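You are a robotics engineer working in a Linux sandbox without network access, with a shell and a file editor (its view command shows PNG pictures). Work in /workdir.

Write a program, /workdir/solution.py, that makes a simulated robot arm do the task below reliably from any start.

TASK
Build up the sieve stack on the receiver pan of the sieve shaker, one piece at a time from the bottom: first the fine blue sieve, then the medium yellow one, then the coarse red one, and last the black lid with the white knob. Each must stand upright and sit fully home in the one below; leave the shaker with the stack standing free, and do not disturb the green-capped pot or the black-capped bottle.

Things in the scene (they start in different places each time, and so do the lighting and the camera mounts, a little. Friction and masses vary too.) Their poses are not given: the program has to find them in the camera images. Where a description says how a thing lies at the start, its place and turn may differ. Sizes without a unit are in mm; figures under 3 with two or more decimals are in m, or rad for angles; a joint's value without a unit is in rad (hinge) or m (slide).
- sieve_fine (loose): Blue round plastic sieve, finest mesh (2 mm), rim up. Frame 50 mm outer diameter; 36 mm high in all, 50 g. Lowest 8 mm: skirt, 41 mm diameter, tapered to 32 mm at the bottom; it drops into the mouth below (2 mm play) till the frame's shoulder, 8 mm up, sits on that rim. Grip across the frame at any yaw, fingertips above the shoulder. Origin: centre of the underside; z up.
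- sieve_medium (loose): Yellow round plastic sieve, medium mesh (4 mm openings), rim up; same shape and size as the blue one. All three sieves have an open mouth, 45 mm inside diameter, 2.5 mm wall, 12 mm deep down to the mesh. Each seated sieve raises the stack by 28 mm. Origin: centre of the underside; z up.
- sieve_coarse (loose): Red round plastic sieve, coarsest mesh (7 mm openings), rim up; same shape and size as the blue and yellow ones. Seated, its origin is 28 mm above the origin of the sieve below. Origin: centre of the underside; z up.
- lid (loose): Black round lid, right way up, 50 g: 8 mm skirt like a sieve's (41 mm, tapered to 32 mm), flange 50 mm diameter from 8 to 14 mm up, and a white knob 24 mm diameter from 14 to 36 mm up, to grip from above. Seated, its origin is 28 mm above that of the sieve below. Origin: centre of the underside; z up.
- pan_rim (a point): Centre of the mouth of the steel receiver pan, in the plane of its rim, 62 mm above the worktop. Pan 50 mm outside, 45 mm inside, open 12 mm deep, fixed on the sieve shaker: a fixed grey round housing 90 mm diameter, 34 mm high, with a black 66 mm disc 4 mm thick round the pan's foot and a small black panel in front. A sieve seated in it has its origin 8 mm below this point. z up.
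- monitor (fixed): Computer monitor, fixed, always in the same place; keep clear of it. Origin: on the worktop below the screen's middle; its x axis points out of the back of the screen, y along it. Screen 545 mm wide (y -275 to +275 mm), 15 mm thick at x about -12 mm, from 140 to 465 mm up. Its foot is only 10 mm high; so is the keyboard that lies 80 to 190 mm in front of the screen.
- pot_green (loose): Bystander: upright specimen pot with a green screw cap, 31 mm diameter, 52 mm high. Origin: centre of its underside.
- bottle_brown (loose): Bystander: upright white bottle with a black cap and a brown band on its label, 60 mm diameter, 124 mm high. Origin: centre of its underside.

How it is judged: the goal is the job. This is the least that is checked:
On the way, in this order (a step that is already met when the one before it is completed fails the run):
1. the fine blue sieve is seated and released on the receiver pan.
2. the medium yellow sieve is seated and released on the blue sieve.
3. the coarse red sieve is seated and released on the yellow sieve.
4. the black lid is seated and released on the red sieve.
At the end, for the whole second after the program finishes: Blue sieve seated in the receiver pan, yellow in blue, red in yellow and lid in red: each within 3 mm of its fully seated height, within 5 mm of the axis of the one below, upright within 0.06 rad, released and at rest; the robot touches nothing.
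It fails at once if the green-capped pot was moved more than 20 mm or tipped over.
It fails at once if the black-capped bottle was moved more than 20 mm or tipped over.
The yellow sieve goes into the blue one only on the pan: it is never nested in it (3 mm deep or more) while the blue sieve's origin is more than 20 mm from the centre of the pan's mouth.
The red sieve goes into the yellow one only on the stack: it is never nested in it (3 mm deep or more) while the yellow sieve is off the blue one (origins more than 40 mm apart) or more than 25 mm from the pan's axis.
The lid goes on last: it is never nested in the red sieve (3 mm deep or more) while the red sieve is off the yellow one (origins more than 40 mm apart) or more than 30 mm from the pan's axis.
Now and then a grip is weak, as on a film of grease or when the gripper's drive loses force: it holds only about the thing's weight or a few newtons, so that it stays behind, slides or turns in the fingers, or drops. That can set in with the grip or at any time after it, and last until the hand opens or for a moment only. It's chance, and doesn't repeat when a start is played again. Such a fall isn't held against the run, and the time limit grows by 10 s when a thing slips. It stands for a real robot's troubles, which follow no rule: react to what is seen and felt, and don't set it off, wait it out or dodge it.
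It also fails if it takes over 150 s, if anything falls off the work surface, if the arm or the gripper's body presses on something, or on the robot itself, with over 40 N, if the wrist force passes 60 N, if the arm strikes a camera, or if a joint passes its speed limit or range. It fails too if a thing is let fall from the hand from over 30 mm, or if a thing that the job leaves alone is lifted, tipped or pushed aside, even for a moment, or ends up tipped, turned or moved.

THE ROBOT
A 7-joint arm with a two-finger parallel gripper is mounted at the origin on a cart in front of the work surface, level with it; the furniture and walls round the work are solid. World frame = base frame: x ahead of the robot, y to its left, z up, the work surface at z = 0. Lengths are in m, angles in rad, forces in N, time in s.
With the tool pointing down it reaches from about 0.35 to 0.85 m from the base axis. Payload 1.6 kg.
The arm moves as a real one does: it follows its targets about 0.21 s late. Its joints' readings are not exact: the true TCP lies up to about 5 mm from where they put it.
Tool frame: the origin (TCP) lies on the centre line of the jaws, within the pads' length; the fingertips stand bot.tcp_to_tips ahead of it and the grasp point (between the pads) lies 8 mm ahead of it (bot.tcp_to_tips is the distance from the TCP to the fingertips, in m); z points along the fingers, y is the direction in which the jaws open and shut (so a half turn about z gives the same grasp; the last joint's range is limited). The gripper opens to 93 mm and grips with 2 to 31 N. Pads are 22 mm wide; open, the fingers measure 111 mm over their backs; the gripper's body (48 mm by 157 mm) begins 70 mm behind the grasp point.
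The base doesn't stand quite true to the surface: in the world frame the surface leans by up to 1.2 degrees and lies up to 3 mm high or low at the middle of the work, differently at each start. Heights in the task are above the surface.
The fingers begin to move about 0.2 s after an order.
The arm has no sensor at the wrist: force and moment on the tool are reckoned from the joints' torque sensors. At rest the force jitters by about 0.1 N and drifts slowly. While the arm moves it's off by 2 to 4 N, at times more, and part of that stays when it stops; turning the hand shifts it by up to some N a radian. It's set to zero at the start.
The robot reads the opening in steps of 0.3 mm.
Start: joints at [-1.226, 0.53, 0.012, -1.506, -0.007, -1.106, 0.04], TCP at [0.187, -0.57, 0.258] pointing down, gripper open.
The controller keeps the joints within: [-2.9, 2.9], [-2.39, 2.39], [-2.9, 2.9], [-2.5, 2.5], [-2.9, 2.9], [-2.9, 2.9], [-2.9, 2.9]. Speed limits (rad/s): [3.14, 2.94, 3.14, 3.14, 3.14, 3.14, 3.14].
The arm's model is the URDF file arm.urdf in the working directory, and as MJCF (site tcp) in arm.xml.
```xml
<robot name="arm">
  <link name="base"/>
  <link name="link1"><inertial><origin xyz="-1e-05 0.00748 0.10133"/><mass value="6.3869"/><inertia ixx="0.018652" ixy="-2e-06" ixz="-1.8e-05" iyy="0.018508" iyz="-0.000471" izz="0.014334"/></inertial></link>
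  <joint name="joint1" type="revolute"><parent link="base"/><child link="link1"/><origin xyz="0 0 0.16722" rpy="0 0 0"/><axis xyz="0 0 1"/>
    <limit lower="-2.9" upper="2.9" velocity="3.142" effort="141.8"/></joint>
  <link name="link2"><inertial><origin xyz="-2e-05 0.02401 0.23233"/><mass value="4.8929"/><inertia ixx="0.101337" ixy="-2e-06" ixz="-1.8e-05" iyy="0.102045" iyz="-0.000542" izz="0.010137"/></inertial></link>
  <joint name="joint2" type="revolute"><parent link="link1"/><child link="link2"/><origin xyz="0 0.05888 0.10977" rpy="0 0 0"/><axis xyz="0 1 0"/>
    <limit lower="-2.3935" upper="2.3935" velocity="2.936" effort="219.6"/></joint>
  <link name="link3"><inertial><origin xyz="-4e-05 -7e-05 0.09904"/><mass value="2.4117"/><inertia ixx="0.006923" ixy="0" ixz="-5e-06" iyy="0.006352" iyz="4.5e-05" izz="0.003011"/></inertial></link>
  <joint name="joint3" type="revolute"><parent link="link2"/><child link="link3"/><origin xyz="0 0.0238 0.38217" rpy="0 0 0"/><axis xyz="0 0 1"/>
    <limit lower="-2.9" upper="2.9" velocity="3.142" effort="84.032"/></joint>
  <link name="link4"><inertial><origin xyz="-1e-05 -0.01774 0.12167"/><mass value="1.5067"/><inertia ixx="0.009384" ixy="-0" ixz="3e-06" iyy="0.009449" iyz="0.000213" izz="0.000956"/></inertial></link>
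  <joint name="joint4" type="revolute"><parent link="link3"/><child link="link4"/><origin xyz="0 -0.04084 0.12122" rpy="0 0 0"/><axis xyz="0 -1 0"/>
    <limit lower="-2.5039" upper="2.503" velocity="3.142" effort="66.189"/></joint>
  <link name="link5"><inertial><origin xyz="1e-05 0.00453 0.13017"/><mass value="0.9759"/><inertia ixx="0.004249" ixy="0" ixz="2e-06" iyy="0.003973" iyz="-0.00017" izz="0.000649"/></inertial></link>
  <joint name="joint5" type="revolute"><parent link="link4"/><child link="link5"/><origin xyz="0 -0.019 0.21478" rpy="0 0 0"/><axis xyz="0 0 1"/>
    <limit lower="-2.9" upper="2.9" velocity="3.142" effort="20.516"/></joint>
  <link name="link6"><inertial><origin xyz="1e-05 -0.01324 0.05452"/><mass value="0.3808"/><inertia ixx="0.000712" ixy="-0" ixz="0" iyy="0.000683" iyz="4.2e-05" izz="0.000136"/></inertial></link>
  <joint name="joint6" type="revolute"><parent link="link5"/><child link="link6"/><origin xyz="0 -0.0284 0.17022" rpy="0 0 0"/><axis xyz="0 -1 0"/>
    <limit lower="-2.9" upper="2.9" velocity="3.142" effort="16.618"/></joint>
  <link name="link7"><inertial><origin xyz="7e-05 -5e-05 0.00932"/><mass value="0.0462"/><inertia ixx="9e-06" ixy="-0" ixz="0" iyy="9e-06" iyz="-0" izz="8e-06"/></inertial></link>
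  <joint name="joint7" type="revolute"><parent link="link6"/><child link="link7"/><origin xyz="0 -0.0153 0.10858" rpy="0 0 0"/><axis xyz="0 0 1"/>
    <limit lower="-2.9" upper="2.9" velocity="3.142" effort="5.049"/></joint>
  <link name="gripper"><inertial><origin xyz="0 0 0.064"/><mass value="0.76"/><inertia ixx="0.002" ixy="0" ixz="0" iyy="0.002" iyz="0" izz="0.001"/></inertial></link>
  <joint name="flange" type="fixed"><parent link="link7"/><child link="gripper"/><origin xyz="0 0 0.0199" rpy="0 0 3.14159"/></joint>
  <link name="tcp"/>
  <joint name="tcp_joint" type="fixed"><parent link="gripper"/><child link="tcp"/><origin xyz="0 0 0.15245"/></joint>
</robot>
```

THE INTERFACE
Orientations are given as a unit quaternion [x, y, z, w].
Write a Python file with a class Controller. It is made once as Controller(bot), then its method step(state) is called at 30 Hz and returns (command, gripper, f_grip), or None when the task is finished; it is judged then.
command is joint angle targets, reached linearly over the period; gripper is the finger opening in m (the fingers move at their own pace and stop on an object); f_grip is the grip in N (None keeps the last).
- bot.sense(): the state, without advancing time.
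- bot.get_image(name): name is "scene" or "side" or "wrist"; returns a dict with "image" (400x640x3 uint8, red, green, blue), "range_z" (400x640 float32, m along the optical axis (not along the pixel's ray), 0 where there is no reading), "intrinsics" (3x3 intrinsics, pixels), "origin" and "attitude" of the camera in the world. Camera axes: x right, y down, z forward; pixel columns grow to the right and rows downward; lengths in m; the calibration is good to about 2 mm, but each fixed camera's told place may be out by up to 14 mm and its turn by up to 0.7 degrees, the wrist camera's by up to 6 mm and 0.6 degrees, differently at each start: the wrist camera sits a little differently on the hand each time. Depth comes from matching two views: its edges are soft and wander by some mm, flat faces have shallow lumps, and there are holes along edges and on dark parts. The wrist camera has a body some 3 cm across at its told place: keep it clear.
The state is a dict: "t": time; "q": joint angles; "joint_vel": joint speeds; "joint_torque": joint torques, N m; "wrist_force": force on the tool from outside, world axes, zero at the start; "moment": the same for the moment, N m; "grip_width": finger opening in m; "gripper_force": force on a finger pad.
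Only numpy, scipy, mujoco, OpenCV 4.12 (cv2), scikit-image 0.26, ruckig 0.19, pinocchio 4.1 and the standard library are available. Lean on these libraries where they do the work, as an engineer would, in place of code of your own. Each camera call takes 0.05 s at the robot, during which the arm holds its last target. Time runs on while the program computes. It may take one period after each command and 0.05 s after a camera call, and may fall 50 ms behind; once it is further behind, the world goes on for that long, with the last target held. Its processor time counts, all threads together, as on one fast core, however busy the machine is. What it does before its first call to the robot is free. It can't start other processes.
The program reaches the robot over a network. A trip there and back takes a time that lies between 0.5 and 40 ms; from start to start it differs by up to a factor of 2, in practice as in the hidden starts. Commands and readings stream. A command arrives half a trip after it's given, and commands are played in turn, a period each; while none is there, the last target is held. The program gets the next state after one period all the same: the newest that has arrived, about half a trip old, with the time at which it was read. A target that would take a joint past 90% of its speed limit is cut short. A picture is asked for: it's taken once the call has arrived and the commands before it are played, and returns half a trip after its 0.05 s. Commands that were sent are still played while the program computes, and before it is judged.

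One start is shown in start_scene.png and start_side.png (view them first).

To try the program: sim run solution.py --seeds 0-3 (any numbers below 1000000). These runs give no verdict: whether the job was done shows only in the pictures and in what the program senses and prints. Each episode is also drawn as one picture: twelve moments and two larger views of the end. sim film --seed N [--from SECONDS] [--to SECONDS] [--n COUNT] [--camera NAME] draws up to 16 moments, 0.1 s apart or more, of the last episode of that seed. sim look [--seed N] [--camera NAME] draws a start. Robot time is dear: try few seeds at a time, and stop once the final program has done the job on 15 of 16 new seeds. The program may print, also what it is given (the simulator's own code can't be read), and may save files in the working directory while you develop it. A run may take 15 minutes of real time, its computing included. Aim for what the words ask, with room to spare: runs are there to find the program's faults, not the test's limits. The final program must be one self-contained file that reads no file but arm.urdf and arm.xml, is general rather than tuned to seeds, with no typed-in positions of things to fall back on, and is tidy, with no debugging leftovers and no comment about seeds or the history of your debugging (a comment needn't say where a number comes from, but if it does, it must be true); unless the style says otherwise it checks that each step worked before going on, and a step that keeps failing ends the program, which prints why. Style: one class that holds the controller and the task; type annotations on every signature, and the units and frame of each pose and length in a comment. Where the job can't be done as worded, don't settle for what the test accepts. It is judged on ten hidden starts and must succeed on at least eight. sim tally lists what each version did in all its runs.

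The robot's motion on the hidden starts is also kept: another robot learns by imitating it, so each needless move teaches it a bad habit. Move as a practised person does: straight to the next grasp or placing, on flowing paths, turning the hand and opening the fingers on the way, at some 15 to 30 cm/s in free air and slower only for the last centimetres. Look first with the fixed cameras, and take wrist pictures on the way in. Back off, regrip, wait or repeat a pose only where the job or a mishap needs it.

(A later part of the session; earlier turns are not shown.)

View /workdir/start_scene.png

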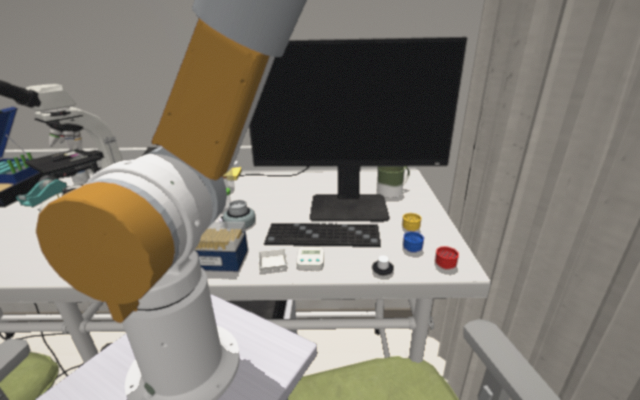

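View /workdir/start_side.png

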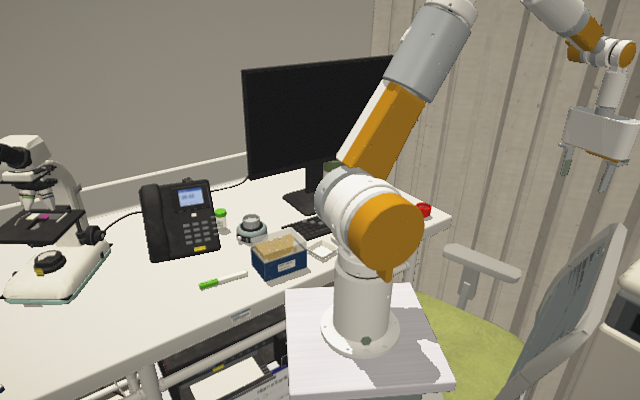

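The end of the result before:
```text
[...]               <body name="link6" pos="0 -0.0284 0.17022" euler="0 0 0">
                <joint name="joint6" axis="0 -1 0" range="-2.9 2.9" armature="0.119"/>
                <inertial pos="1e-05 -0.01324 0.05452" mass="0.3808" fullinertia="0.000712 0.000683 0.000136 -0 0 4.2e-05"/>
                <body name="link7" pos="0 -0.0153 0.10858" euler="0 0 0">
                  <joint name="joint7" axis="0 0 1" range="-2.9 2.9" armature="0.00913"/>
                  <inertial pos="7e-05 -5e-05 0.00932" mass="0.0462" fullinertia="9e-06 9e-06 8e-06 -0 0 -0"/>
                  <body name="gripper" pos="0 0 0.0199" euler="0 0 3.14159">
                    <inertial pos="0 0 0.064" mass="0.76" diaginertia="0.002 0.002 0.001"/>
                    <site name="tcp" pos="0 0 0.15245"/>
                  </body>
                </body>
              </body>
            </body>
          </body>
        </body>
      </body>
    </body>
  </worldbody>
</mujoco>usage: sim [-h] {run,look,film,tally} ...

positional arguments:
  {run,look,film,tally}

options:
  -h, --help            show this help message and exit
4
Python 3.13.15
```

```bash
cd /workdir; for c in run look film tally; do sim $c --help; done; ls pics; sim look --seed 1; sim look --seed 2 --camera wrist; ls pics
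```

```text
usage: sim run [-h] [--seeds SEEDS] [--film] program

positional arguments:
  program

options:
  -h, --help     show this help message and exit
  --seeds SEEDS
  --film
usage: sim look [-h] [--seed SEED] [--camera CAMERA]

options:
  -h, --help       show this help message and exit
  --seed SEED
  --camera CAMERA
usage: sim film [-h] [--seed SEED] [--from START] [--to STOP] [--n N]
                [--camera CAMERA]

options:
  -h, --help       show this help message and exit
  --seed SEED
  --from START
  --to STOP
  --n N
  --camera CAMERA
usage: sim tally [-h] [program]

positional arguments:
  program

options:
  -h, --help  show this help message and exit
picture: /workdir/pics/look_1.png
picture: /workdir/pics/look_2.png
look_1.png
look_2.png
```

View /workdir/pics/look_1.png

View /workdir/pics/look_2.png

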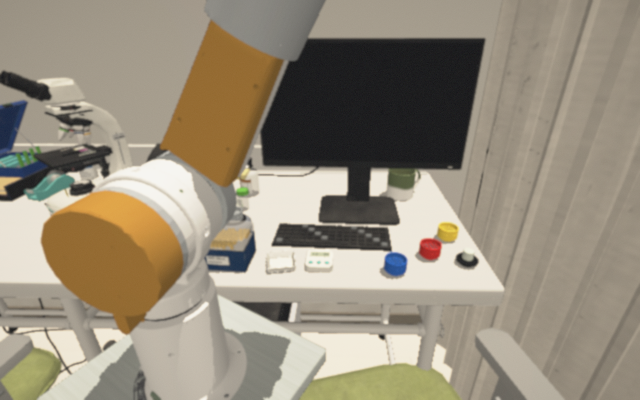

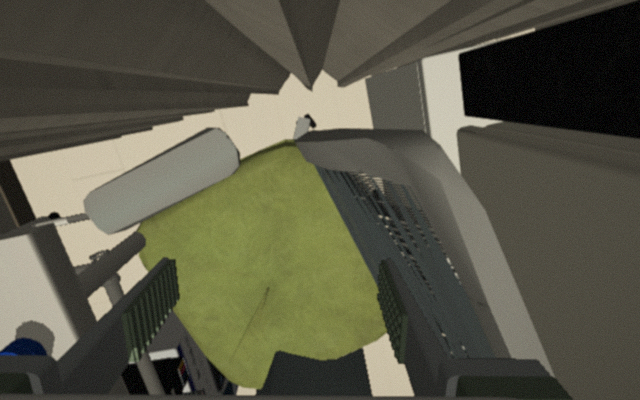

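```bash
cd /workdir; mkdir -p dev data; cat > dev/grab.py <<'E'
import numpy as np, pickle, time, os
class Controller:
    def __init__(s, bot):
        s.bot=bot
        st=bot.sense()
        d={n:bot.get_image(n) for n in ("scene","side","wrist")}
        d['state']=st
        k=len([f for f in os.listdir('/workdir/data') if f.startswith('g')])
        pickle.dump(d,open(f'/workdir/data/g{os.getpid()}_{time.time_ns()}.pkl','wb'))
        print(st, bot.tcp_to_tips, [a for a in dir(bot) if a[0]!='_'])
        for n in ("scene","side","wrist"): print(n,{k:v for k,v in d[n].items() if k not in('image','range_z')})
    def step(s,state): return None
E
sim run dev/grab.py --seeds 0-7; ls data pics
```

```text
seed 0: ran (1.55 s)
  peaks (forces smoothed over 0.04 s; joint_speed as a share of its limit): {'wrist_N': 0.01, 'joint_speed': 0.0}
  printed:
    {'t': 0.0, 'q': array([-1.22579814,  0.52991509,  0.01187852, -1.5061714 , -0.00657906,
           -1.10614604,  0.04040698]), 'joint_vel': array([-0.00229316, -0.00106368, -0.00201816,  0.00017369,  0.00139561,
            0.00372948,  0.0001942 ]), 'joint_torque': array([ -0.22647338, -31.02683695,  -1.26221788,   8.70114524,
            -0.43343894,   0.04059092,   0.06057782]), 'wrist_force': array([0., 0., 0.]), 'moment': array([-0.00201765, -0.00130509, -0.00303486]), 'gripper_force': 0.0, 'grip_width': 0.093121} 0.019 ['IKError', 'get_image', 'sense', 'tcp_to_tips']
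    scene {'intrinsics': array([[347.1200531 ,   0.        , 322.71919324],
           [  0.        , 347.1200531 , 200.28511191],
           [  0.        ,   0.        ,   1.        ]]), 'origin': array([-0.2211733 , -0.40258259,  0.4808935 ]), 'attitude': array([ 0.73195035, -0.42916675,  0.24425091, -0.46947425])}
    side {'intrinsics': array([[414.94165821,   0.        , 315.7192048 ],
           [  0.        , 414.94165821, 197.79525784],
           [  0.        ,   0.        ,   1.        ]]), 'origin': array([-0.68063475,  0.15108079,  0.67034921]), 'attitude': array([-0.56693489,  0.64043911, -0.37538582,  0.35708271])}
    wrist {'intrinsics': array([[362.97709588,   0.        , 313.41355261],
           [  0.        , 362.97709588, 200.65738045],
           [  0.        ,   0.        ,   1.        ]]), 'origin': array([ 0.1949236 , -0.65042207,  0.38990178]), 'attitude': array([-0.1565359 ,  0.97642294,  0.14672703, -0.02378937])}
seed 1: ran (1.56 s)
  peaks (forces smoothed over 0.04 s; joint_speed as a share of its limit): {'wrist_N': 0.02, 'joint_speed': 0.0}
  printed:
    {'t': 0.0, 'q': array([-1.22581376,  0.52991916,  0.01186147, -1.5061747 , -0.0065927 ,
           -1.10612875,  0.04039817]), 'joint_vel': array([-0.00197101, -0.00026606,  0.00212195,  0.00171056,  0.00147807,
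            0.00186234,  0.00032646]), 'joint_torque': array([  0.391535  , -31.13791782,  -1.03866843,   8.74419341,
            -0.34217721,   0.05628668,   0.05954323]), 'wrist_force': array([0., 0., 0.]), 'moment': array([ 0.00299483, -0.00685204,  0.00202725]), 'gripper_force': 0.0, 'grip_width': 0.093121} 0.019 ['IKError', 'get_image', 'sense', 'tcp_to_tips']
    scene {'intrinsics': array([[347.1200531 ,   0.        , 322.71919324],
           [  0.        , 347.1200531 , 200.28511191],
           [  0.        ,   0.        ,   1.        ]]), 'origin': array([-0.19369402, -0.37595197,  0.49004638]), 'attitude': array([ 0.74230977, -0.41866852,  0.24973504, -0.4597013 ])}
    side {'intrinsics': array([[414.94165821,   0.        , 315.7192048 ],
           [  0.        , 414.94165821, 197.79525784],
           [  0.        ,   0.        ,   1.        ]]), 'origin': array([-0.65146138,  0.16346089,  0.70934714]), 'attitude': array([-0.57575671,  0.64645842, -0.37280197,  0.33408742])}
    wrist {'intrinsics': array([[362.97709588,   0.        , 313.41355261],
           [  0.        , 362.97709588, 200.65738045],
           [  0.        ,   0.        ,   1.        ]]), 'origin': array([ 0.19490354, -0.65042888,  0.38990282]), 'attitude': array([-0.15652394,  0.97642543,  0.14672207, -0.02379628])}
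seed 2: ran (1.56 s)
  peaks (forces smoothed over 0.04 s; joint_speed as a share of its limit): {'wrist_N': 0.01, 'joint_speed': 0.0}
  printed:
    {'t': 0.0, 'q': array([-1.22578365,  0.53067216,  0.0118777 , -1.50564962, -0.00657829,
           -1.10613192,  0.04040089]), 'joint_vel': array([ 0.00153997,  0.00074461,  0.00107479, -0.00150444,  0.00116564,
            0.00025962,  0.00031185]), 'joint_torque': array([-3.70232057e-01, -2.88603329e+01, -1.37574980e+00,  9.64831499e+00,
           -4.23111663e-01,  4.69756054e-02, -1.05433103e-02]), 'wrist_force': array([0., 0., 0.]), 'moment': array([ 0.00075424,  0.00393491, -0.0021431 ]), 'gripper_force': 0.0, 'grip_width': 0.093121} 0.019 ['IKError', 'get_image', 'sense', 'tcp_to_tips']
    scene {'intrinsics': array([[347.1200531 ,   0.        , 322.71919324],
           [  0.        , 347.1200531 , 200.28511191],
           [  0.        ,   0.        ,   1.        ]]), 'origin': array([-0.23025845, -0.39770085,  0.47426103]), 'attitude': array([ 0.73879954, -0.4166993 ,  0.25350294, -0.46505182])}
    side {'intrinsics': array([[414.94165821,   0.        , 315.7192048 ],
           [  0.        , 414.94165821, 197.79525784],
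           [  0.        ,   0.        ,   1.        ]]), 'origin': array([-0.65817665,  0.15306545,  0.68353224]), 'attitude': array([-0.57030077,  0.63315416, -0.37263039,  0.3674499 ])}
    wrist {'intrinsics': array([[362.97709588,   0.        , 313.41355261],
           [  0.        , 362.97709588, 200.65738045],
           [  0.        ,   0.        ,   1.        ]]), 'origin': array([ 0.1950103 , -0.65067311,  0.38961584]), 'attitude': array([-0.1565347 ,  0.9764071 ,  0.1468313 , -0.02380408])}
seed 3: ran (1.55 s)
  peaks (forces smoothed over 0.04 s; joint_speed as a share of its limit): {'wrist_N': 0.03, 'joint_speed': 0.0}
  printed:
    {'t': 0.0, 'q': array([-1.2257789 ,  0.53068102,  0.0118822 , -1.50616698, -0.00655774,
           -1.10612677,  0.04040242]), 'joint_vel': array([ 3.47347718e-04,  1.32024383e-03, -6.52398440e-04, -9.22255837e-04,
            5.29820194e-05, -1.56335960e-03, -2.13704533e-04]), 'joint_torque': array([ -0.57909695, -29.20928972,  -1.50319822,   8.56397168,
            -0.44275534,   0.06065862,   0.07327646]), 'wrist_force': array([0., 0., 0.]), 'moment': array([-0.00199319, -0.0027709 , -0.00423718]), 'gripper_force': 0.0, 'grip_width': 0.093121} 0.019 ['IKError', 'get_image', 'sense', 'tcp_to_tips']
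    scene {'intrinsics': array([[347.1200531 ,   0.        , 322.71919324],
           [  0.        , 347.1200531 , 200.28511191],
           [  0.        ,   0.        ,   1.        ]]), 'origin': array([-0.22590885, -0.38032837,  0.46934661]), 'attitude': array([ 0.74800313, -0.39097232,  0.26562737, -0.46591208])}
    side {'intrinsics': array([[414.94165821,   0.        , 315.7192048 ],
           [  0.        , 414.94165821, 197.79525784],
           [  0.        ,   0.        ,   1.        ]]), 'origin': array([-0.69476442,  0.15981714,  0.6595632 ]), 'attitude': array([-0.58856663,  0.61379786, -0.39113675,  0.35192833])}
    wrist {'intrinsics': array([[362.97709588,   0.        , 313.41355261],
           [  0.        , 362.97709588, 200.65738045],
           [  0.        ,   0.        ,   1.        ]]), 'origin': array([ 0.19496768, -0.65050389,  0.3893761 ]), 'attitude': array([-0.15653538,  0.9763657 ,  0.147098  , -0.02385123])}
seed 4: ran (1.57 s)
  peaks (forces smoothed over 0.04 s; joint_speed as a share of its limit): {'wrist_N': 0.01, 'joint_speed': 0.0}
  printed:
    {'t': 0.0, 'q': array([-1.22580978,  0.52991931,  0.01186515, -1.50616654, -0.00658926,
           -1.10612784,  0.04039294]), 'joint_vel': array([-8.28954252e-04, -1.08116755e-03, -9.06454056e-04,  1.76699185e-04,
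            6.36327303e-04, -2.31760165e-04, -7.12649012e-05]), 'joint_torque': array([ 3.22888768e-01, -3.13680045e+01, -1.17341222e+00,  8.65475358e+00,
           -4.19532995e-01,  1.14991347e-01, -2.64774414e-02]), 'wrist_force': array([0., 0., 0.]), 'moment': array([ 0.00787022, -0.00565272,  0.00845171]), 'gripper_force': 0.0, 'grip_width': 0.093121} 0.019 ['IKError', 'get_image', 'sense', 'tcp_to_tips']
    scene {'intrinsics': array([[347.1200531 ,   0.        , 322.71919324],
           [  0.        , 347.1200531 , 200.28511191],
           [  0.        ,   0.        ,   1.        ]]), 'origin': array([-0.20472707, -0.36737447,  0.51975849]), 'attitude': array([ 0.75068885, -0.42281473,  0.2489502 , -0.44239999])}
    side {'intrinsics': array([[414.94165821,   0.        , 315.7192048 ],
           [  0.        , 414.94165821, 197.79525784],
           [  0.        ,   0.        ,   1.        ]]), 'origin': array([-0.66617883,  0.16367957,  0.70756991]), 'attitude': array([-0.58408579,  0.62908995, -0.38444379,  0.33954765])}
    wrist {'intrinsics': array([[362.97709588,   0.        , 313.41355261],
           [  0.        , 362.97709588, 200.65738045],
           [  0.        ,   0.        ,   1.        ]]), 'origin': array([ 0.19490923, -0.65042756,  0.38990305]), 'attitude': array([-0.15652604,  0.97642546,  0.14671999, -0.02379434])}
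seed 5: ran (1.53 s)
  peaks (forces smoothed over 0.04 s; joint_speed as a share of its limit): {'wrist_N': 0.02, 'joint_speed': 0.0}
  printed:
    {'t': 0.0, 'q': array([-1.22578884,  0.53066404,  0.01187379, -1.50565673, -0.0065742 ,
           -1.10614707,  0.0403918 ]), 'joint_vel': array([-0.00113836, -0.00204278,  0.00096967, -0.00022626,  0.00107656,
           -0.00126222, -0.00112094]), 'joint_torque': array([ -0.27153053, -28.79847583,  -1.26887814,   9.58402508,
            -0.46332705,   0.03845868,   0.08743641]), 'wrist_force': array([0., 0., 0.]), 'moment': array([-0.00066512,  0.00178033,  0.00285388]), 'gripper_force': 0.0, 'grip_width': 0.093121} 0.019 ['IKError', 'get_image', 'sense', 'tcp_to_tips']
    scene {'intrinsics': array([[347.1200531 ,   0.        , 322.71919324],
           [  0.        , 347.1200531 , 200.28511191],
           [  0.        ,   0.        ,   1.        ]]), 'origin': array([-0.21044779, -0.37267848,  0.47302737]), 'attitude': array([ 0.72788093, -0.42116561,  0.25760388, -0.4758667 ])}
    side {'intrinsics': array([[414.94165821,   0.        , 315.7192048 ],
           [  0.        , 414.94165821, 197.79525784],
           [  0.        ,   0.        ,   1.        ]]), 'origin': array([-0.65625153,  0.14001509,  0.68169897]), 'attitude': array([-0.5760094 ,  0.63558439, -0.36421917,  0.36275343])}
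    wrist {'intrinsics': array([[362.97709588,   0.        , 313.41355261],
           [  0.        , 362.97709588, 200.65738045],
           [  0.        ,   0.        ,   1.        ]]), 'origin': array([ 0.19500812, -0.65067235,  0.3896182 ]), 'attitude': array([-0.15653362,  0.97640716,  0.14683181, -0.02380537])}
seed 6: ran (1.55 s)
  peaks (forces smoothed over 0.04 s; joint_speed as a share of its limit): {'wrist_N': 0.02, 'joint_speed': 0.0}
  printed:
    {'t': 0.0, 'q': array([-1.22581406,  0.53066961,  0.01186303, -1.50565223, -0.00659622,
           -1.10612938,  0.04039917]), 'joint_vel': array([ 5.80657162e-05, -1.27630973e-03, -6.20163935e-04,  1.20879074e-03,
            3.80122200e-04, -1.08496367e-03,  3.93006783e-04]), 'joint_torque': array([ 3.28398424e-01, -2.89149591e+01, -1.10007962e+00,  9.63788638e+00,
           -4.62143500e-01,  7.41075893e-02,  1.36600662e-02]), 'wrist_force': array([0., 0., 0.]), 'moment': array([0.00346245, 0.00126002, 0.00160591]), 'gripper_force': 0.0, 'grip_width': 0.093121} 0.019 ['IKError', 'get_image', 'sense', 'tcp_to_tips']
    scene {'intrinsics': array([[347.1200531 ,   0.        , 322.71919324],
           [  0.        , 347.1200531 , 200.28511191],
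           [  0.        ,   0.        ,   1.        ]]), 'origin': array([-0.19440288, -0.36437818,  0.51820736]), 'attitude': array([ 0.73949314, -0.42566854,  0.2456035 , -0.46003816])}
    side {'intrinsics': array([[414.94165821,   0.        , 315.7192048 ],
           [  0.        , 414.94165821, 197.79525784],
           [  0.        ,   0.        ,   1.        ]]), 'origin': array([-0.67121236,  0.15852223,  0.71627502]), 'attitude': array([-0.58706868,  0.6281647 , -0.37292722,  0.34883344])}
    wrist {'intrinsics': array([[362.97709588,   0.        , 313.41355261],
           [  0.        , 362.97709588, 200.65738045],
           [  0.        ,   0.        ,   1.        ]]), 'origin': array([ 0.19499649, -0.6506754 ,  0.38961377]), 'attitude': array([-0.15652201,  0.97640915,  0.14682982, -0.02381232])}
seed 7: ran (1.57 s)
  peaks (forces smoothed over 0.04 s; joint_speed as a share of its limit): {'wrist_N': 0.02, 'joint_speed': 0.0}
  printed:
    {'t': 0.0, 'q': array([-1.22578663,  0.5299196 ,  0.0118783 , -1.50565959, -0.0065675 ,
           -1.10614258,  0.04039904]), 'joint_vel': array([ 0.00018732,  0.00010404,  0.00227236, -0.00135742,  0.0004118 ,
            0.00215415, -0.00053696]), 'joint_torque': array([-4.20000589e-01, -3.10230370e+01, -1.48035793e+00,  9.72707773e+00,
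           -4.70154583e-01, -2.66709203e-02,  6.54427915e-02]), 'wrist_force': array([0., 0., 0.]), 'moment': array([-0.00422653,  0.00283044,  0.00766784]), 'gripper_force': 0.0, 'grip_width': 0.093121} 0.019 ['IKError', 'get_image', 'sense', 'tcp_to_tips']
    scene {'intrinsics': array([[347.1200531 ,   0.        , 322.71919324],
           [  0.        , 347.1200531 , 200.28511191],
           [  0.        ,   0.        ,   1.        ]]), 'origin': array([-0.24181128, -0.391547  ,  0.46219475]), 'attitude': array([ 0.71957771, -0.42660977,  0.26509154, -0.47951903])}
    side {'intrinsics': array([[414.94165821,   0.        , 315.7192048 ],
           [  0.        , 414.94165821, 197.79525784],
           [  0.        ,   0.        ,   1.        ]]), 'origin': array([-0.68722428,  0.13323263,  0.65690994]), 'attitude': array([-0.58402837,  0.61617671, -0.3843931 ,  0.36260044])}
    wrist {'intrinsics': array([[362.97709588,   0.        , 313.41355261],
           [  0.        , 362.97709588, 200.65738045],
           [  0.        ,   0.        ,   1.        ]]), 'origin': array([ 0.19499629, -0.65058419,  0.39012975]), 'attitude': array([-0.15654914,  0.9764624 ,  0.14645953, -0.02373103])}
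8 run
data:
g1002_1799223736262252947.pkl
g961_1799223731521848297.pkl
g962_1799223731906062611.pkl
g963_1799223731417523342.pkl
g964_1799223731767098172.pkl
g993_1799223735661397017.pkl
g996_1799223735766177862.pkl
g999_1799223735708625911.pkl

pics:
look_1.png
look_2.png
```

```bash
cd /workdir; cat > dev/top.py <<'E'
import numpy as np,pickle,glob,cv2
from scipy.spatial.transform import Rotation as R
def cloud(c):
    K=c['intrinsics'];z=c['range_z'];v,u=np.mgrid[:400,:640]
    P=np.stack([(u-K[0,2])/K[0,0]*z,(v-K[1,2])/K[1,1]*z,z],-1)
    return P@R.from_quat(c['attitude']).as_matrix().T+c['origin']
if __name__=='__main__':
  tiles=[];ims=[]
  for f in sorted(glob.glob('data/g*')):
    d=pickle.load(open(f,'rb'))
    T=np.zeros((500,600,3),np.uint8)
    for n in('side','scene'):
        P=cloud(d[n]);m=(d[n]['range_z']>0)&(P[...,2]>-.03)&(P[...,2]<.5)
        p=P[m];c=d[n]['image'][m];o=np.argsort(p[:,2]);p=p[o];c=c[o]
        for q,k in zip(p,c): cv2.circle(T,(int((.45-q[1])*500),int((1.0-q[0])*500)),1,tuple(map(int,k[::-1])),-1)
    for x in np.arange(0,1,.1): cv2.line(T,(0,int((1-x)*500)),(600,int((1-x)*500)),(0,120,0),1)
    for y in np.arange(-.7,.45,.1): cv2.line(T,(int((.45-y)*500),0),(int((.45-y)*500),500),(0,120,0) if abs(y)>.01 else (0,0,255),1)
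    tiles.append(T)
    ims.append(np.hstack([cv2.resize(d['scene']['image'][140:300,180:520,::-1],None,fx=1.5,fy=1.5),cv2.resize(d['side']['image'][150:310,150:490,::-1],None,fx=1.5,fy=1.5)]))
  cv2.imwrite('pics/top.png',np.vstack([np.hstack(tiles[:3]),np.hstack(tiles[3:6])]))
  cv2.imwrite('pics/ims.png',np.hstack([np.vstack(ims[:4]),np.vstack(ims[4:])]))
E
python dev/top.py
```

View /workdir/pics/top.png

View /workdir/pics/ims.png

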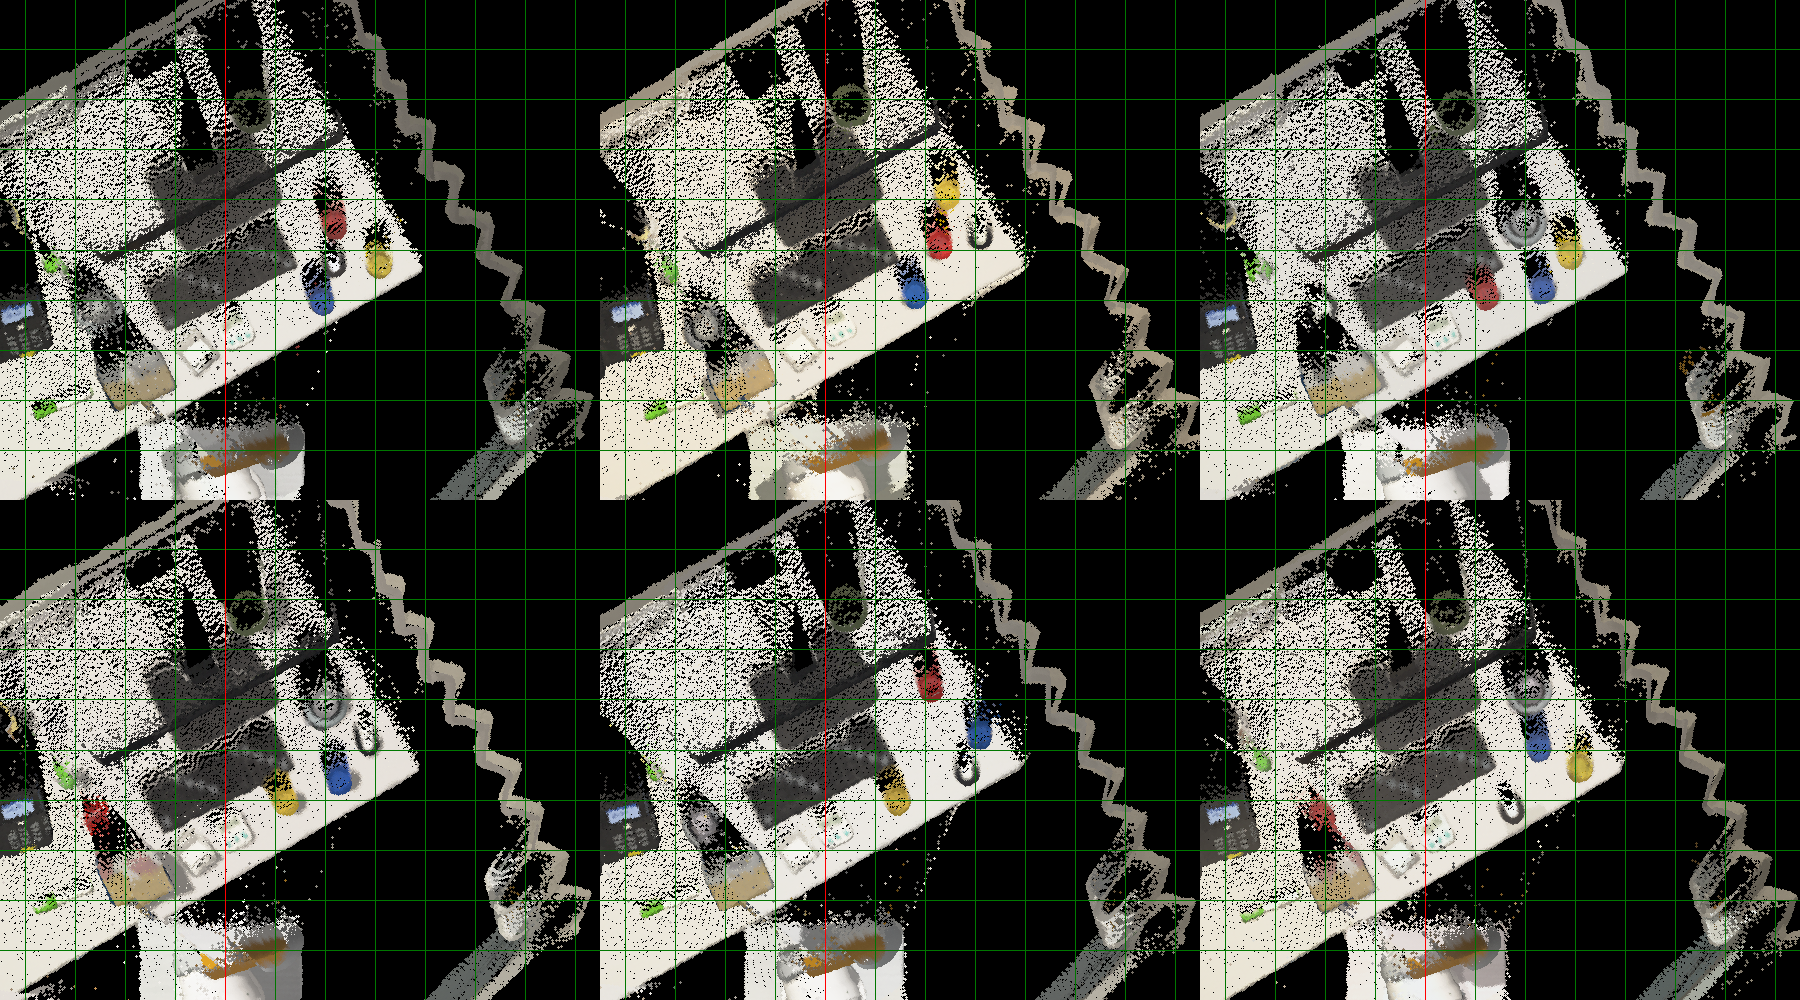

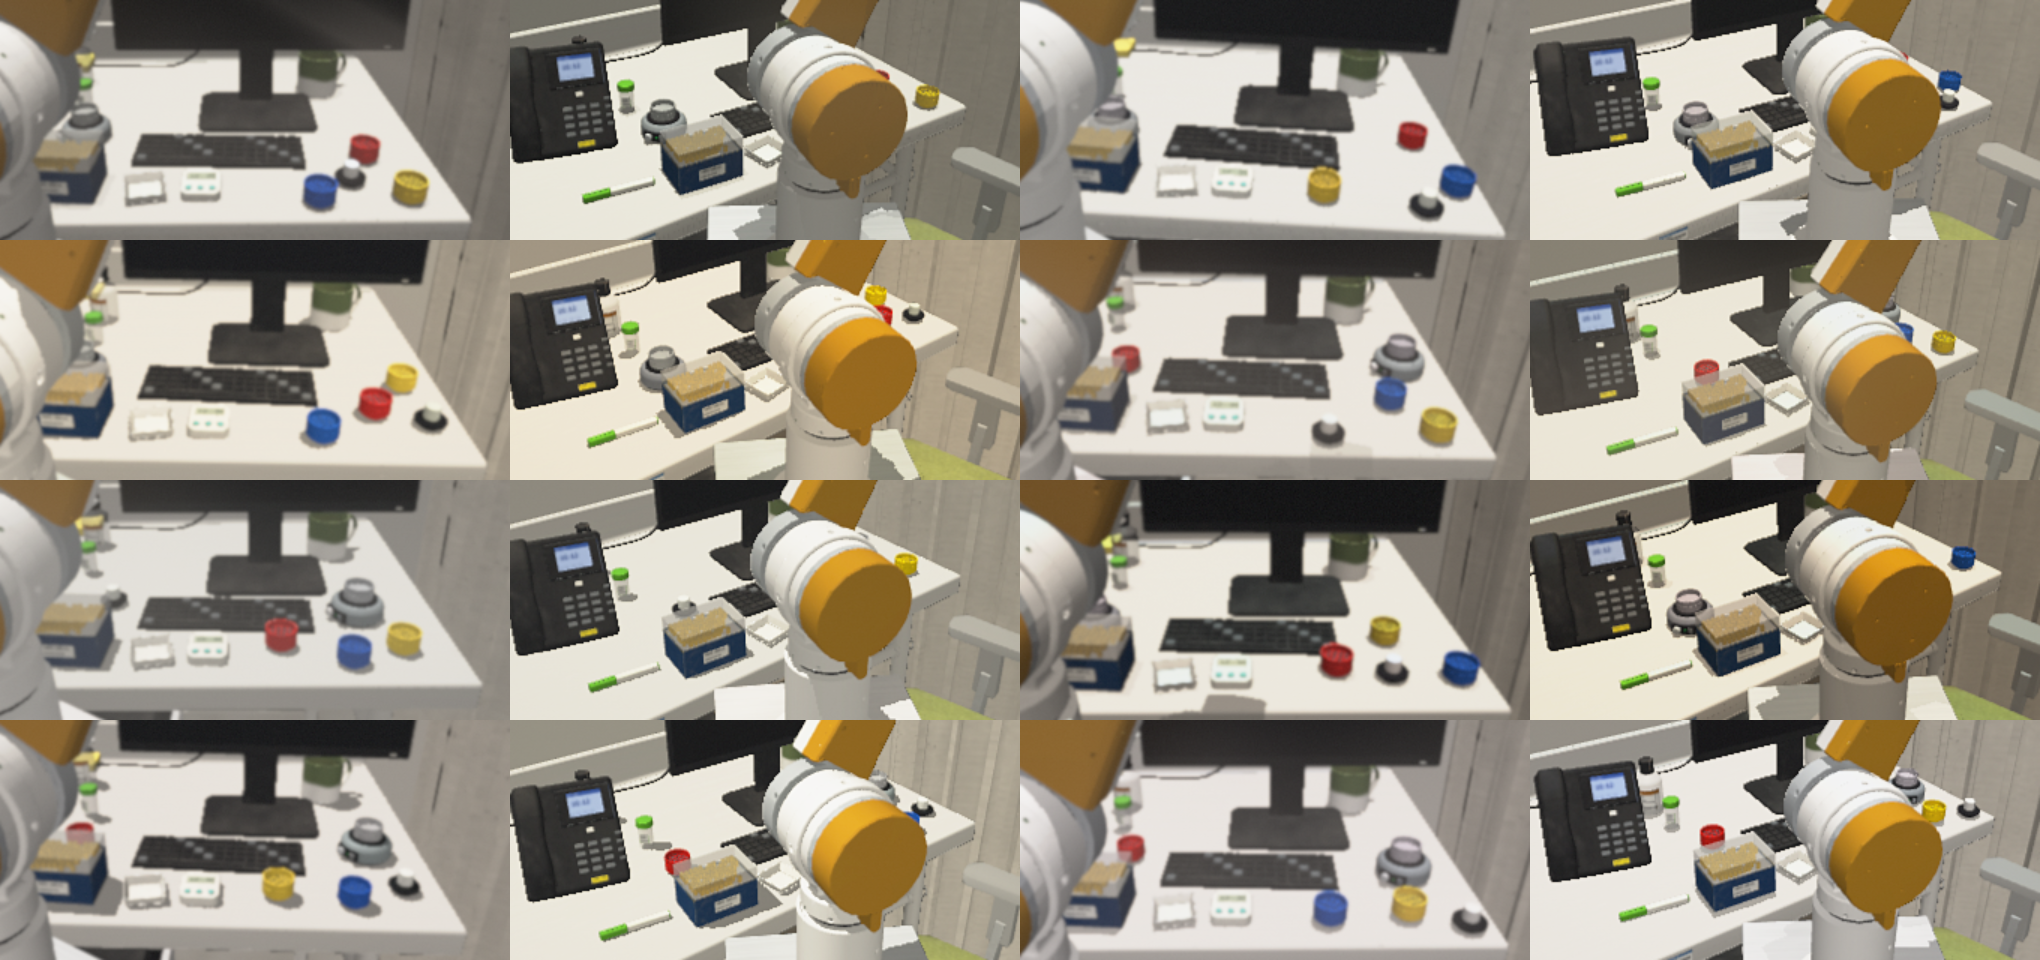

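```bash
cd /workdir; cat > dev/hand.py <<'E'
import numpy as np,pickle,glob,cv2,mujoco,sys
sys.path.insert(0,'dev')
from top import *
m=mujoco.MjModel.from_xml_path('arm.xml');dd=mujoco.MjData(m)
fs=sorted(glob.glob('data/g*'))
T=np.zeros((900,1500,3),np.uint8)
for f in fs[:4]:
    d=pickle.load(open(f,'rb'));dd.qpos[:]=d['state']['q'];mujoco.mj_kinematics(m,dd)
    p=dd.site_xpos[0];Rt=dd.site_xmat[0].reshape(3,3)
    w=d['wrist'];print(Rt.T@(w['origin']-p),(Rt.T@R.from_quat(w['attitude']).as_matrix()).round(3).tolist())
    for n in('side','wrist'):
        P=(cloud(d[n])-p)@Rt;k=(d[n]['range_z']>0)&(np.abs(P[...,:2]).max(-1)<.15)&(P[...,2]<.04)&(P[...,2]>-.4)
        for q,c in zip(P[k],d[n]['image'][k]):
            c=tuple(map(int,c[::-1]))
            cv2.circle(T,(int(250+q[0]*2000),int(800+q[2]*2000)),1,c,-1)
            cv2.circle(T,(int(750+q[1]*2000),int(800+q[2]*2000)),1,c,-1)
            cv2.circle(T,(int(1250+q[0]*2000),int(400+q[1]*2000)),1,c,-1)
print(Rt.round(3),dd.xpos.round(3))
for x in range(50,1500,100):cv2.line(T,(x,0),(x,900),(0,100,0))
for x in range(0,900,100):cv2.line(T,(0,x),(1500,x),(0,100,0))
cv2.imwrite('pics/hand.png',T)
rows=[]
for f in fs[:4]:
    d=pickle.load(open(f,'rb'));r=[]
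    for n,sl in(('scene',np.s_[140:300,180:520]),('side',np.s_[150:310,150:490])):
        h=cloud(d[n])[...,2];im=cv2.applyColorMap(np.clip((h+.02)/.12*255,0,255).astype(np.uint8),cv2.COLORMAP_TURBO);im[d[n]['range_z']==0]=0
        r.append(cv2.resize(im[sl],None,fx=2.5,fy=2.5,interpolation=0))
    rows.append(np.hstack(r))
cv2.imwrite('pics/h.png',np.vstack(rows))
E
python dev/hand.py
```

View /workdir/pics/hand.png

View /workdir/pics/h.png

```text
[ 0.07896031  0.01811564 -0.13265009] [[0.0, -0.956, -0.293], [1.0, 0.0, 0.001], [-0.001, -0.293, 0.956]]
[ 0.078948    0.01812072 -0.13263689] [[0.0, -0.956, -0.293], [1.0, 0.0, 0.001], [-0.001, -0.293, 0.956]]
[ 0.07894859  0.01811972 -0.13263487] [[0.0, -0.956, -0.293], [1.0, 0.0, 0.001], [-0.001, -0.293, 0.956]]
[ 0.07895914  0.01813312 -0.1326409 ] [[0.0, -0.956, -0.293], [1.0, 0.0, 0.001], [-0.001, -0.293, 0.956]]
[[ 0.312 -0.95  -0.   ]
 [-0.95  -0.312  0.001]
 [-0.001 -0.    -1.   ]] [[ 0.     0.     0.   ]
 [ 0.     0.     0.167]
 [ 0.055  0.02   0.277]
 [ 0.143 -0.154  0.607]
 [ 0.126 -0.226  0.711]
 [ 0.175 -0.412  0.614]
 [ 0.202 -0.565  0.538]
 [ 0.188 -0.57   0.429]
 [ 0.188 -0.57   0.409]]
```

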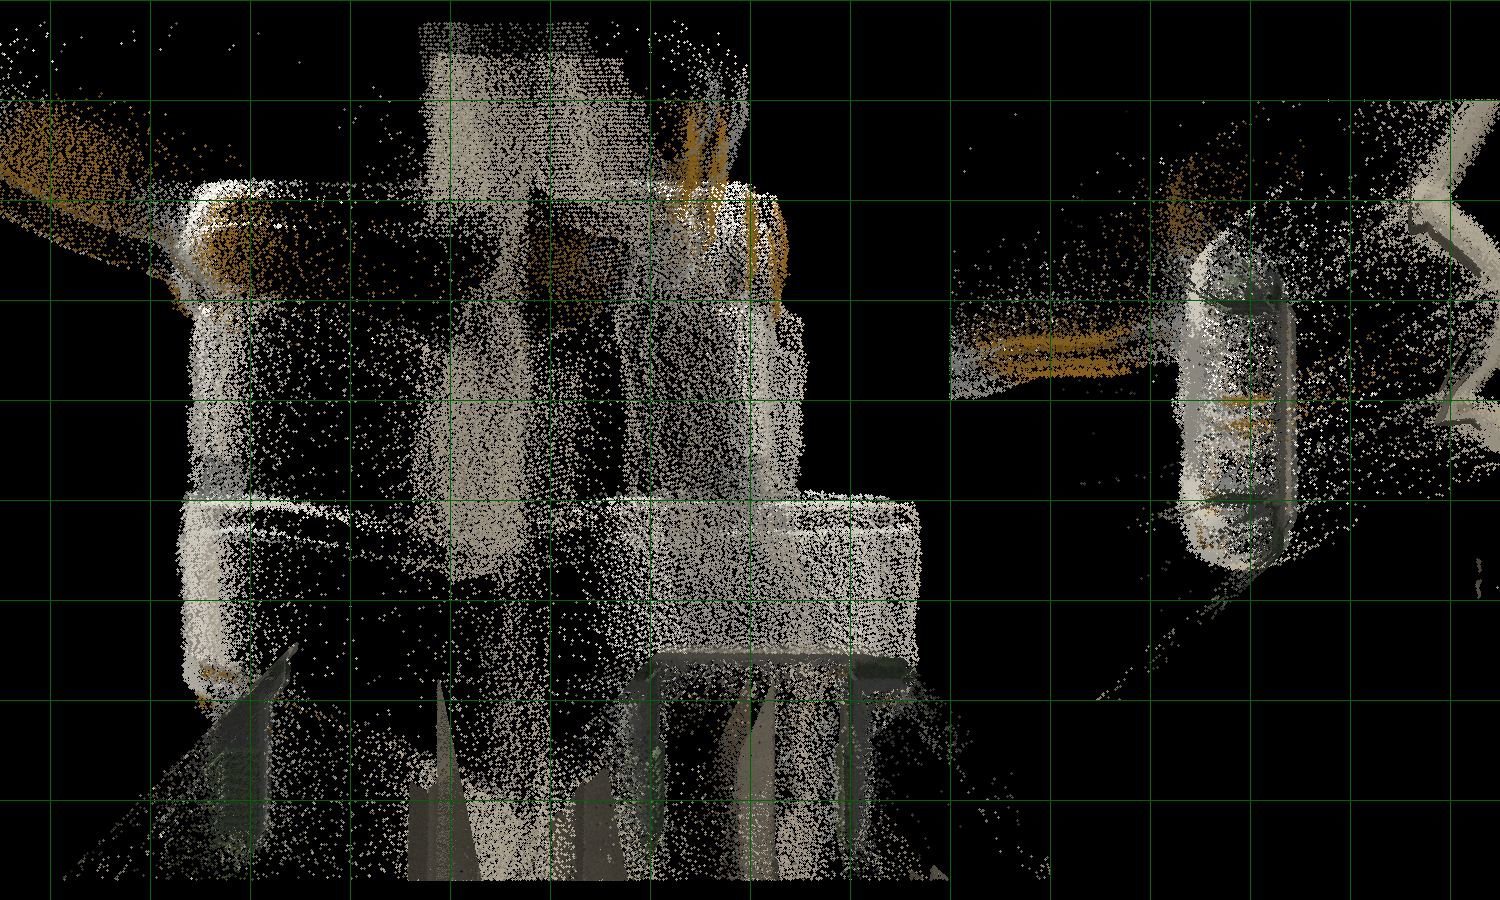

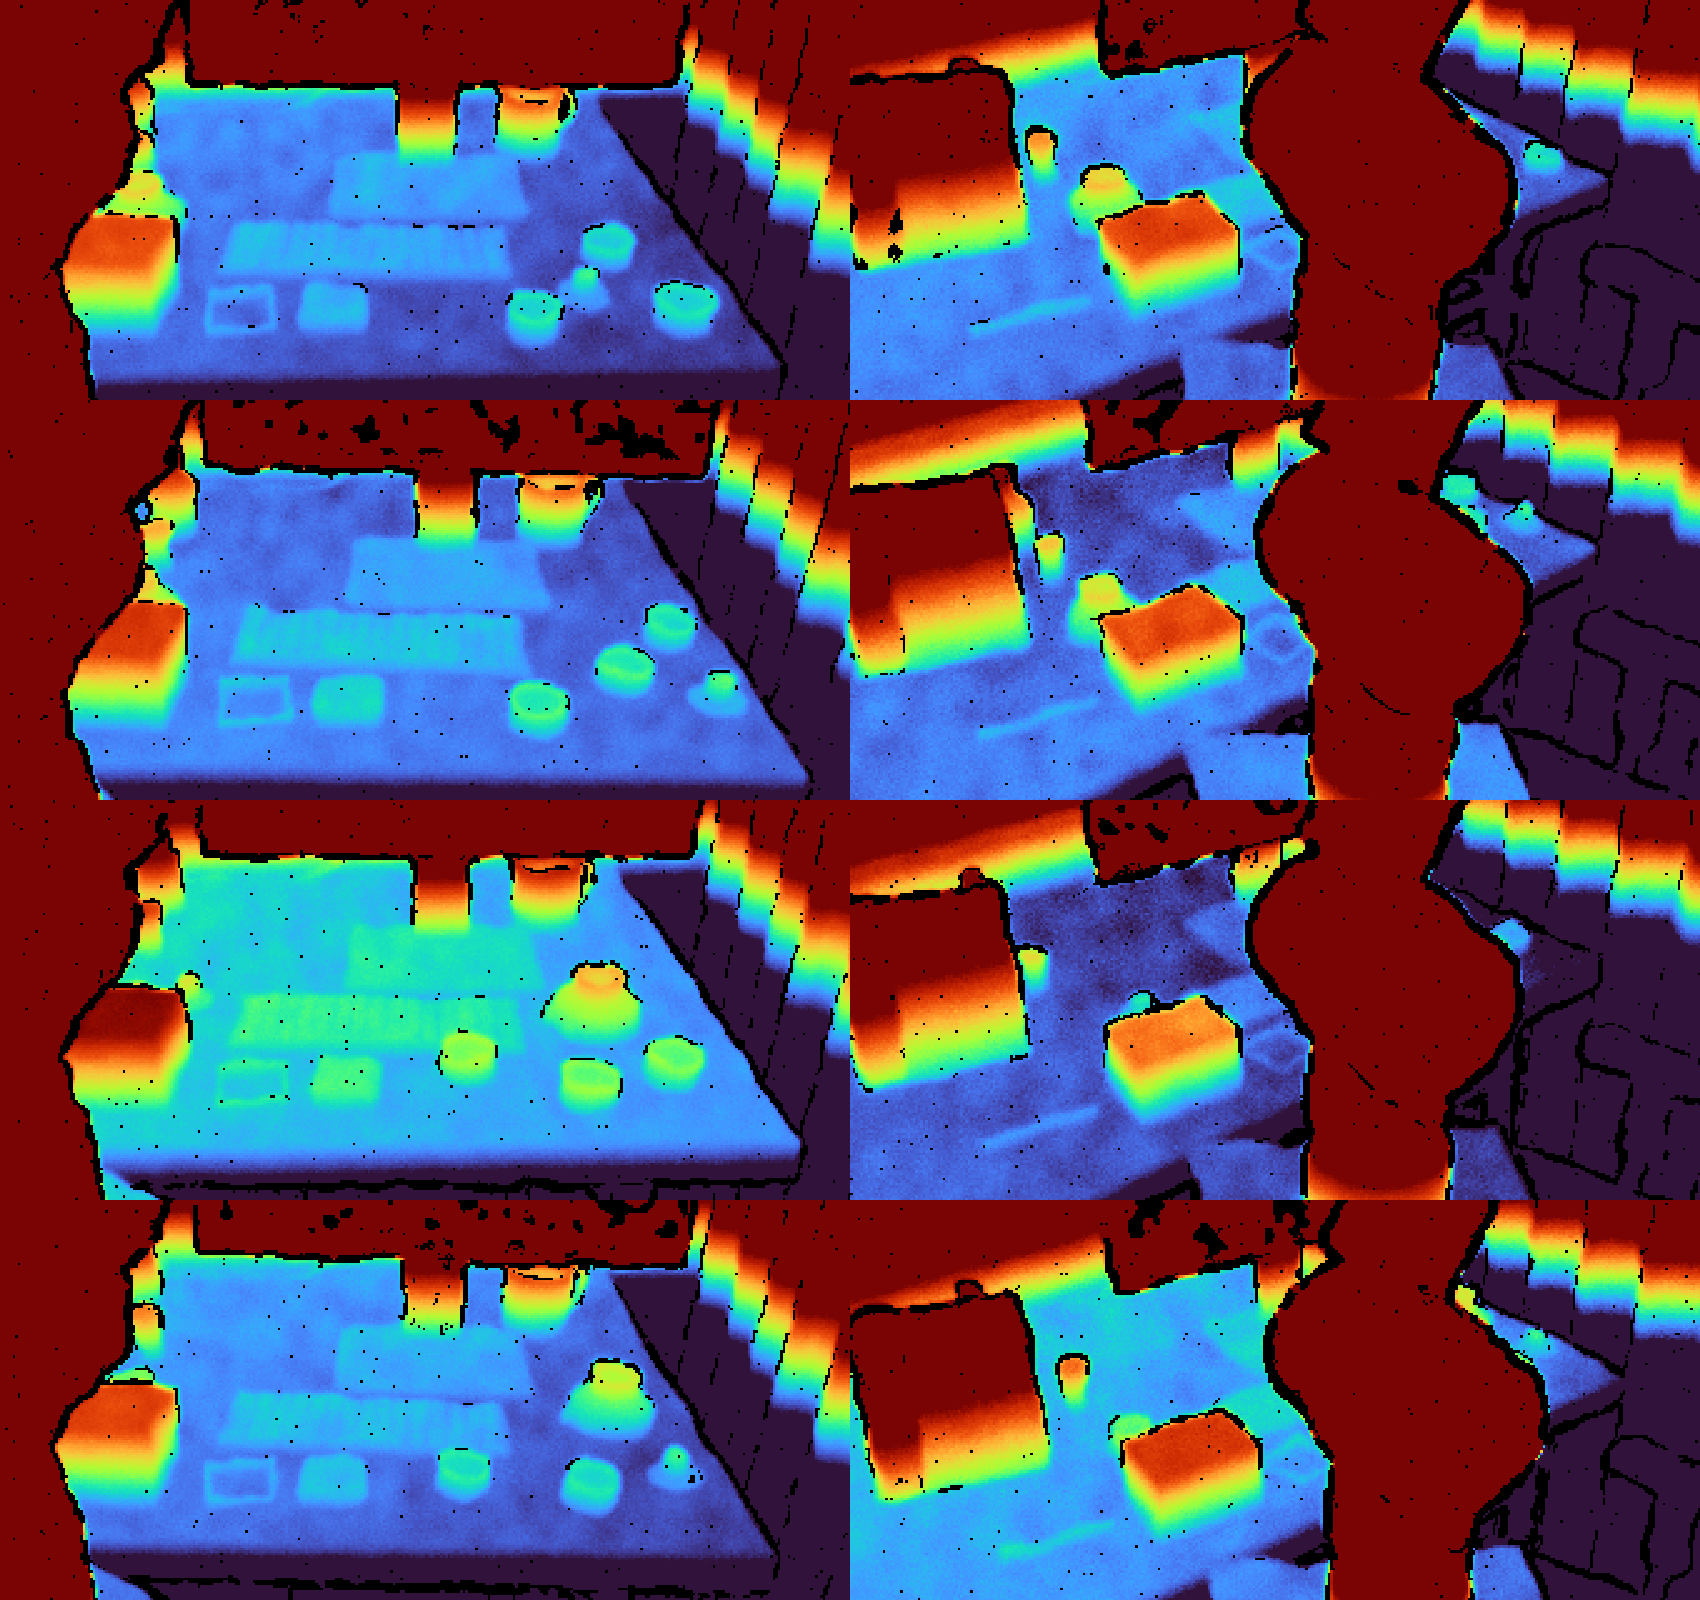

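```bash
cd /workdir; sed -i '/print(/d' dev/grab.py; sim run dev/grab.py --seeds 8-27 | tail -1
cat > dev/coarse.py <<'E'
import numpy as np,pickle,glob,cv2,sys,time
sys.path.insert(0,'dev')
from top import *
fs=sorted(glob.glob('data/g*'),key=lambda f:f.split('_')[1])
t=[]
for f in fs:
    d=pickle.load(open(f,'rb'))
    t.append(np.hstack([d['scene']['image'][160:295,190:510,::-1],d['side']['image'][170:305,170:340,::-1]]))
cv2.imwrite('pics/ims.png',np.vstack([np.hstack(t[i:i+4]) for i in range(0,28,4)]))
E
python dev/coarse.py
```

View /workdir/pics/ims.png

```text
20 run
```

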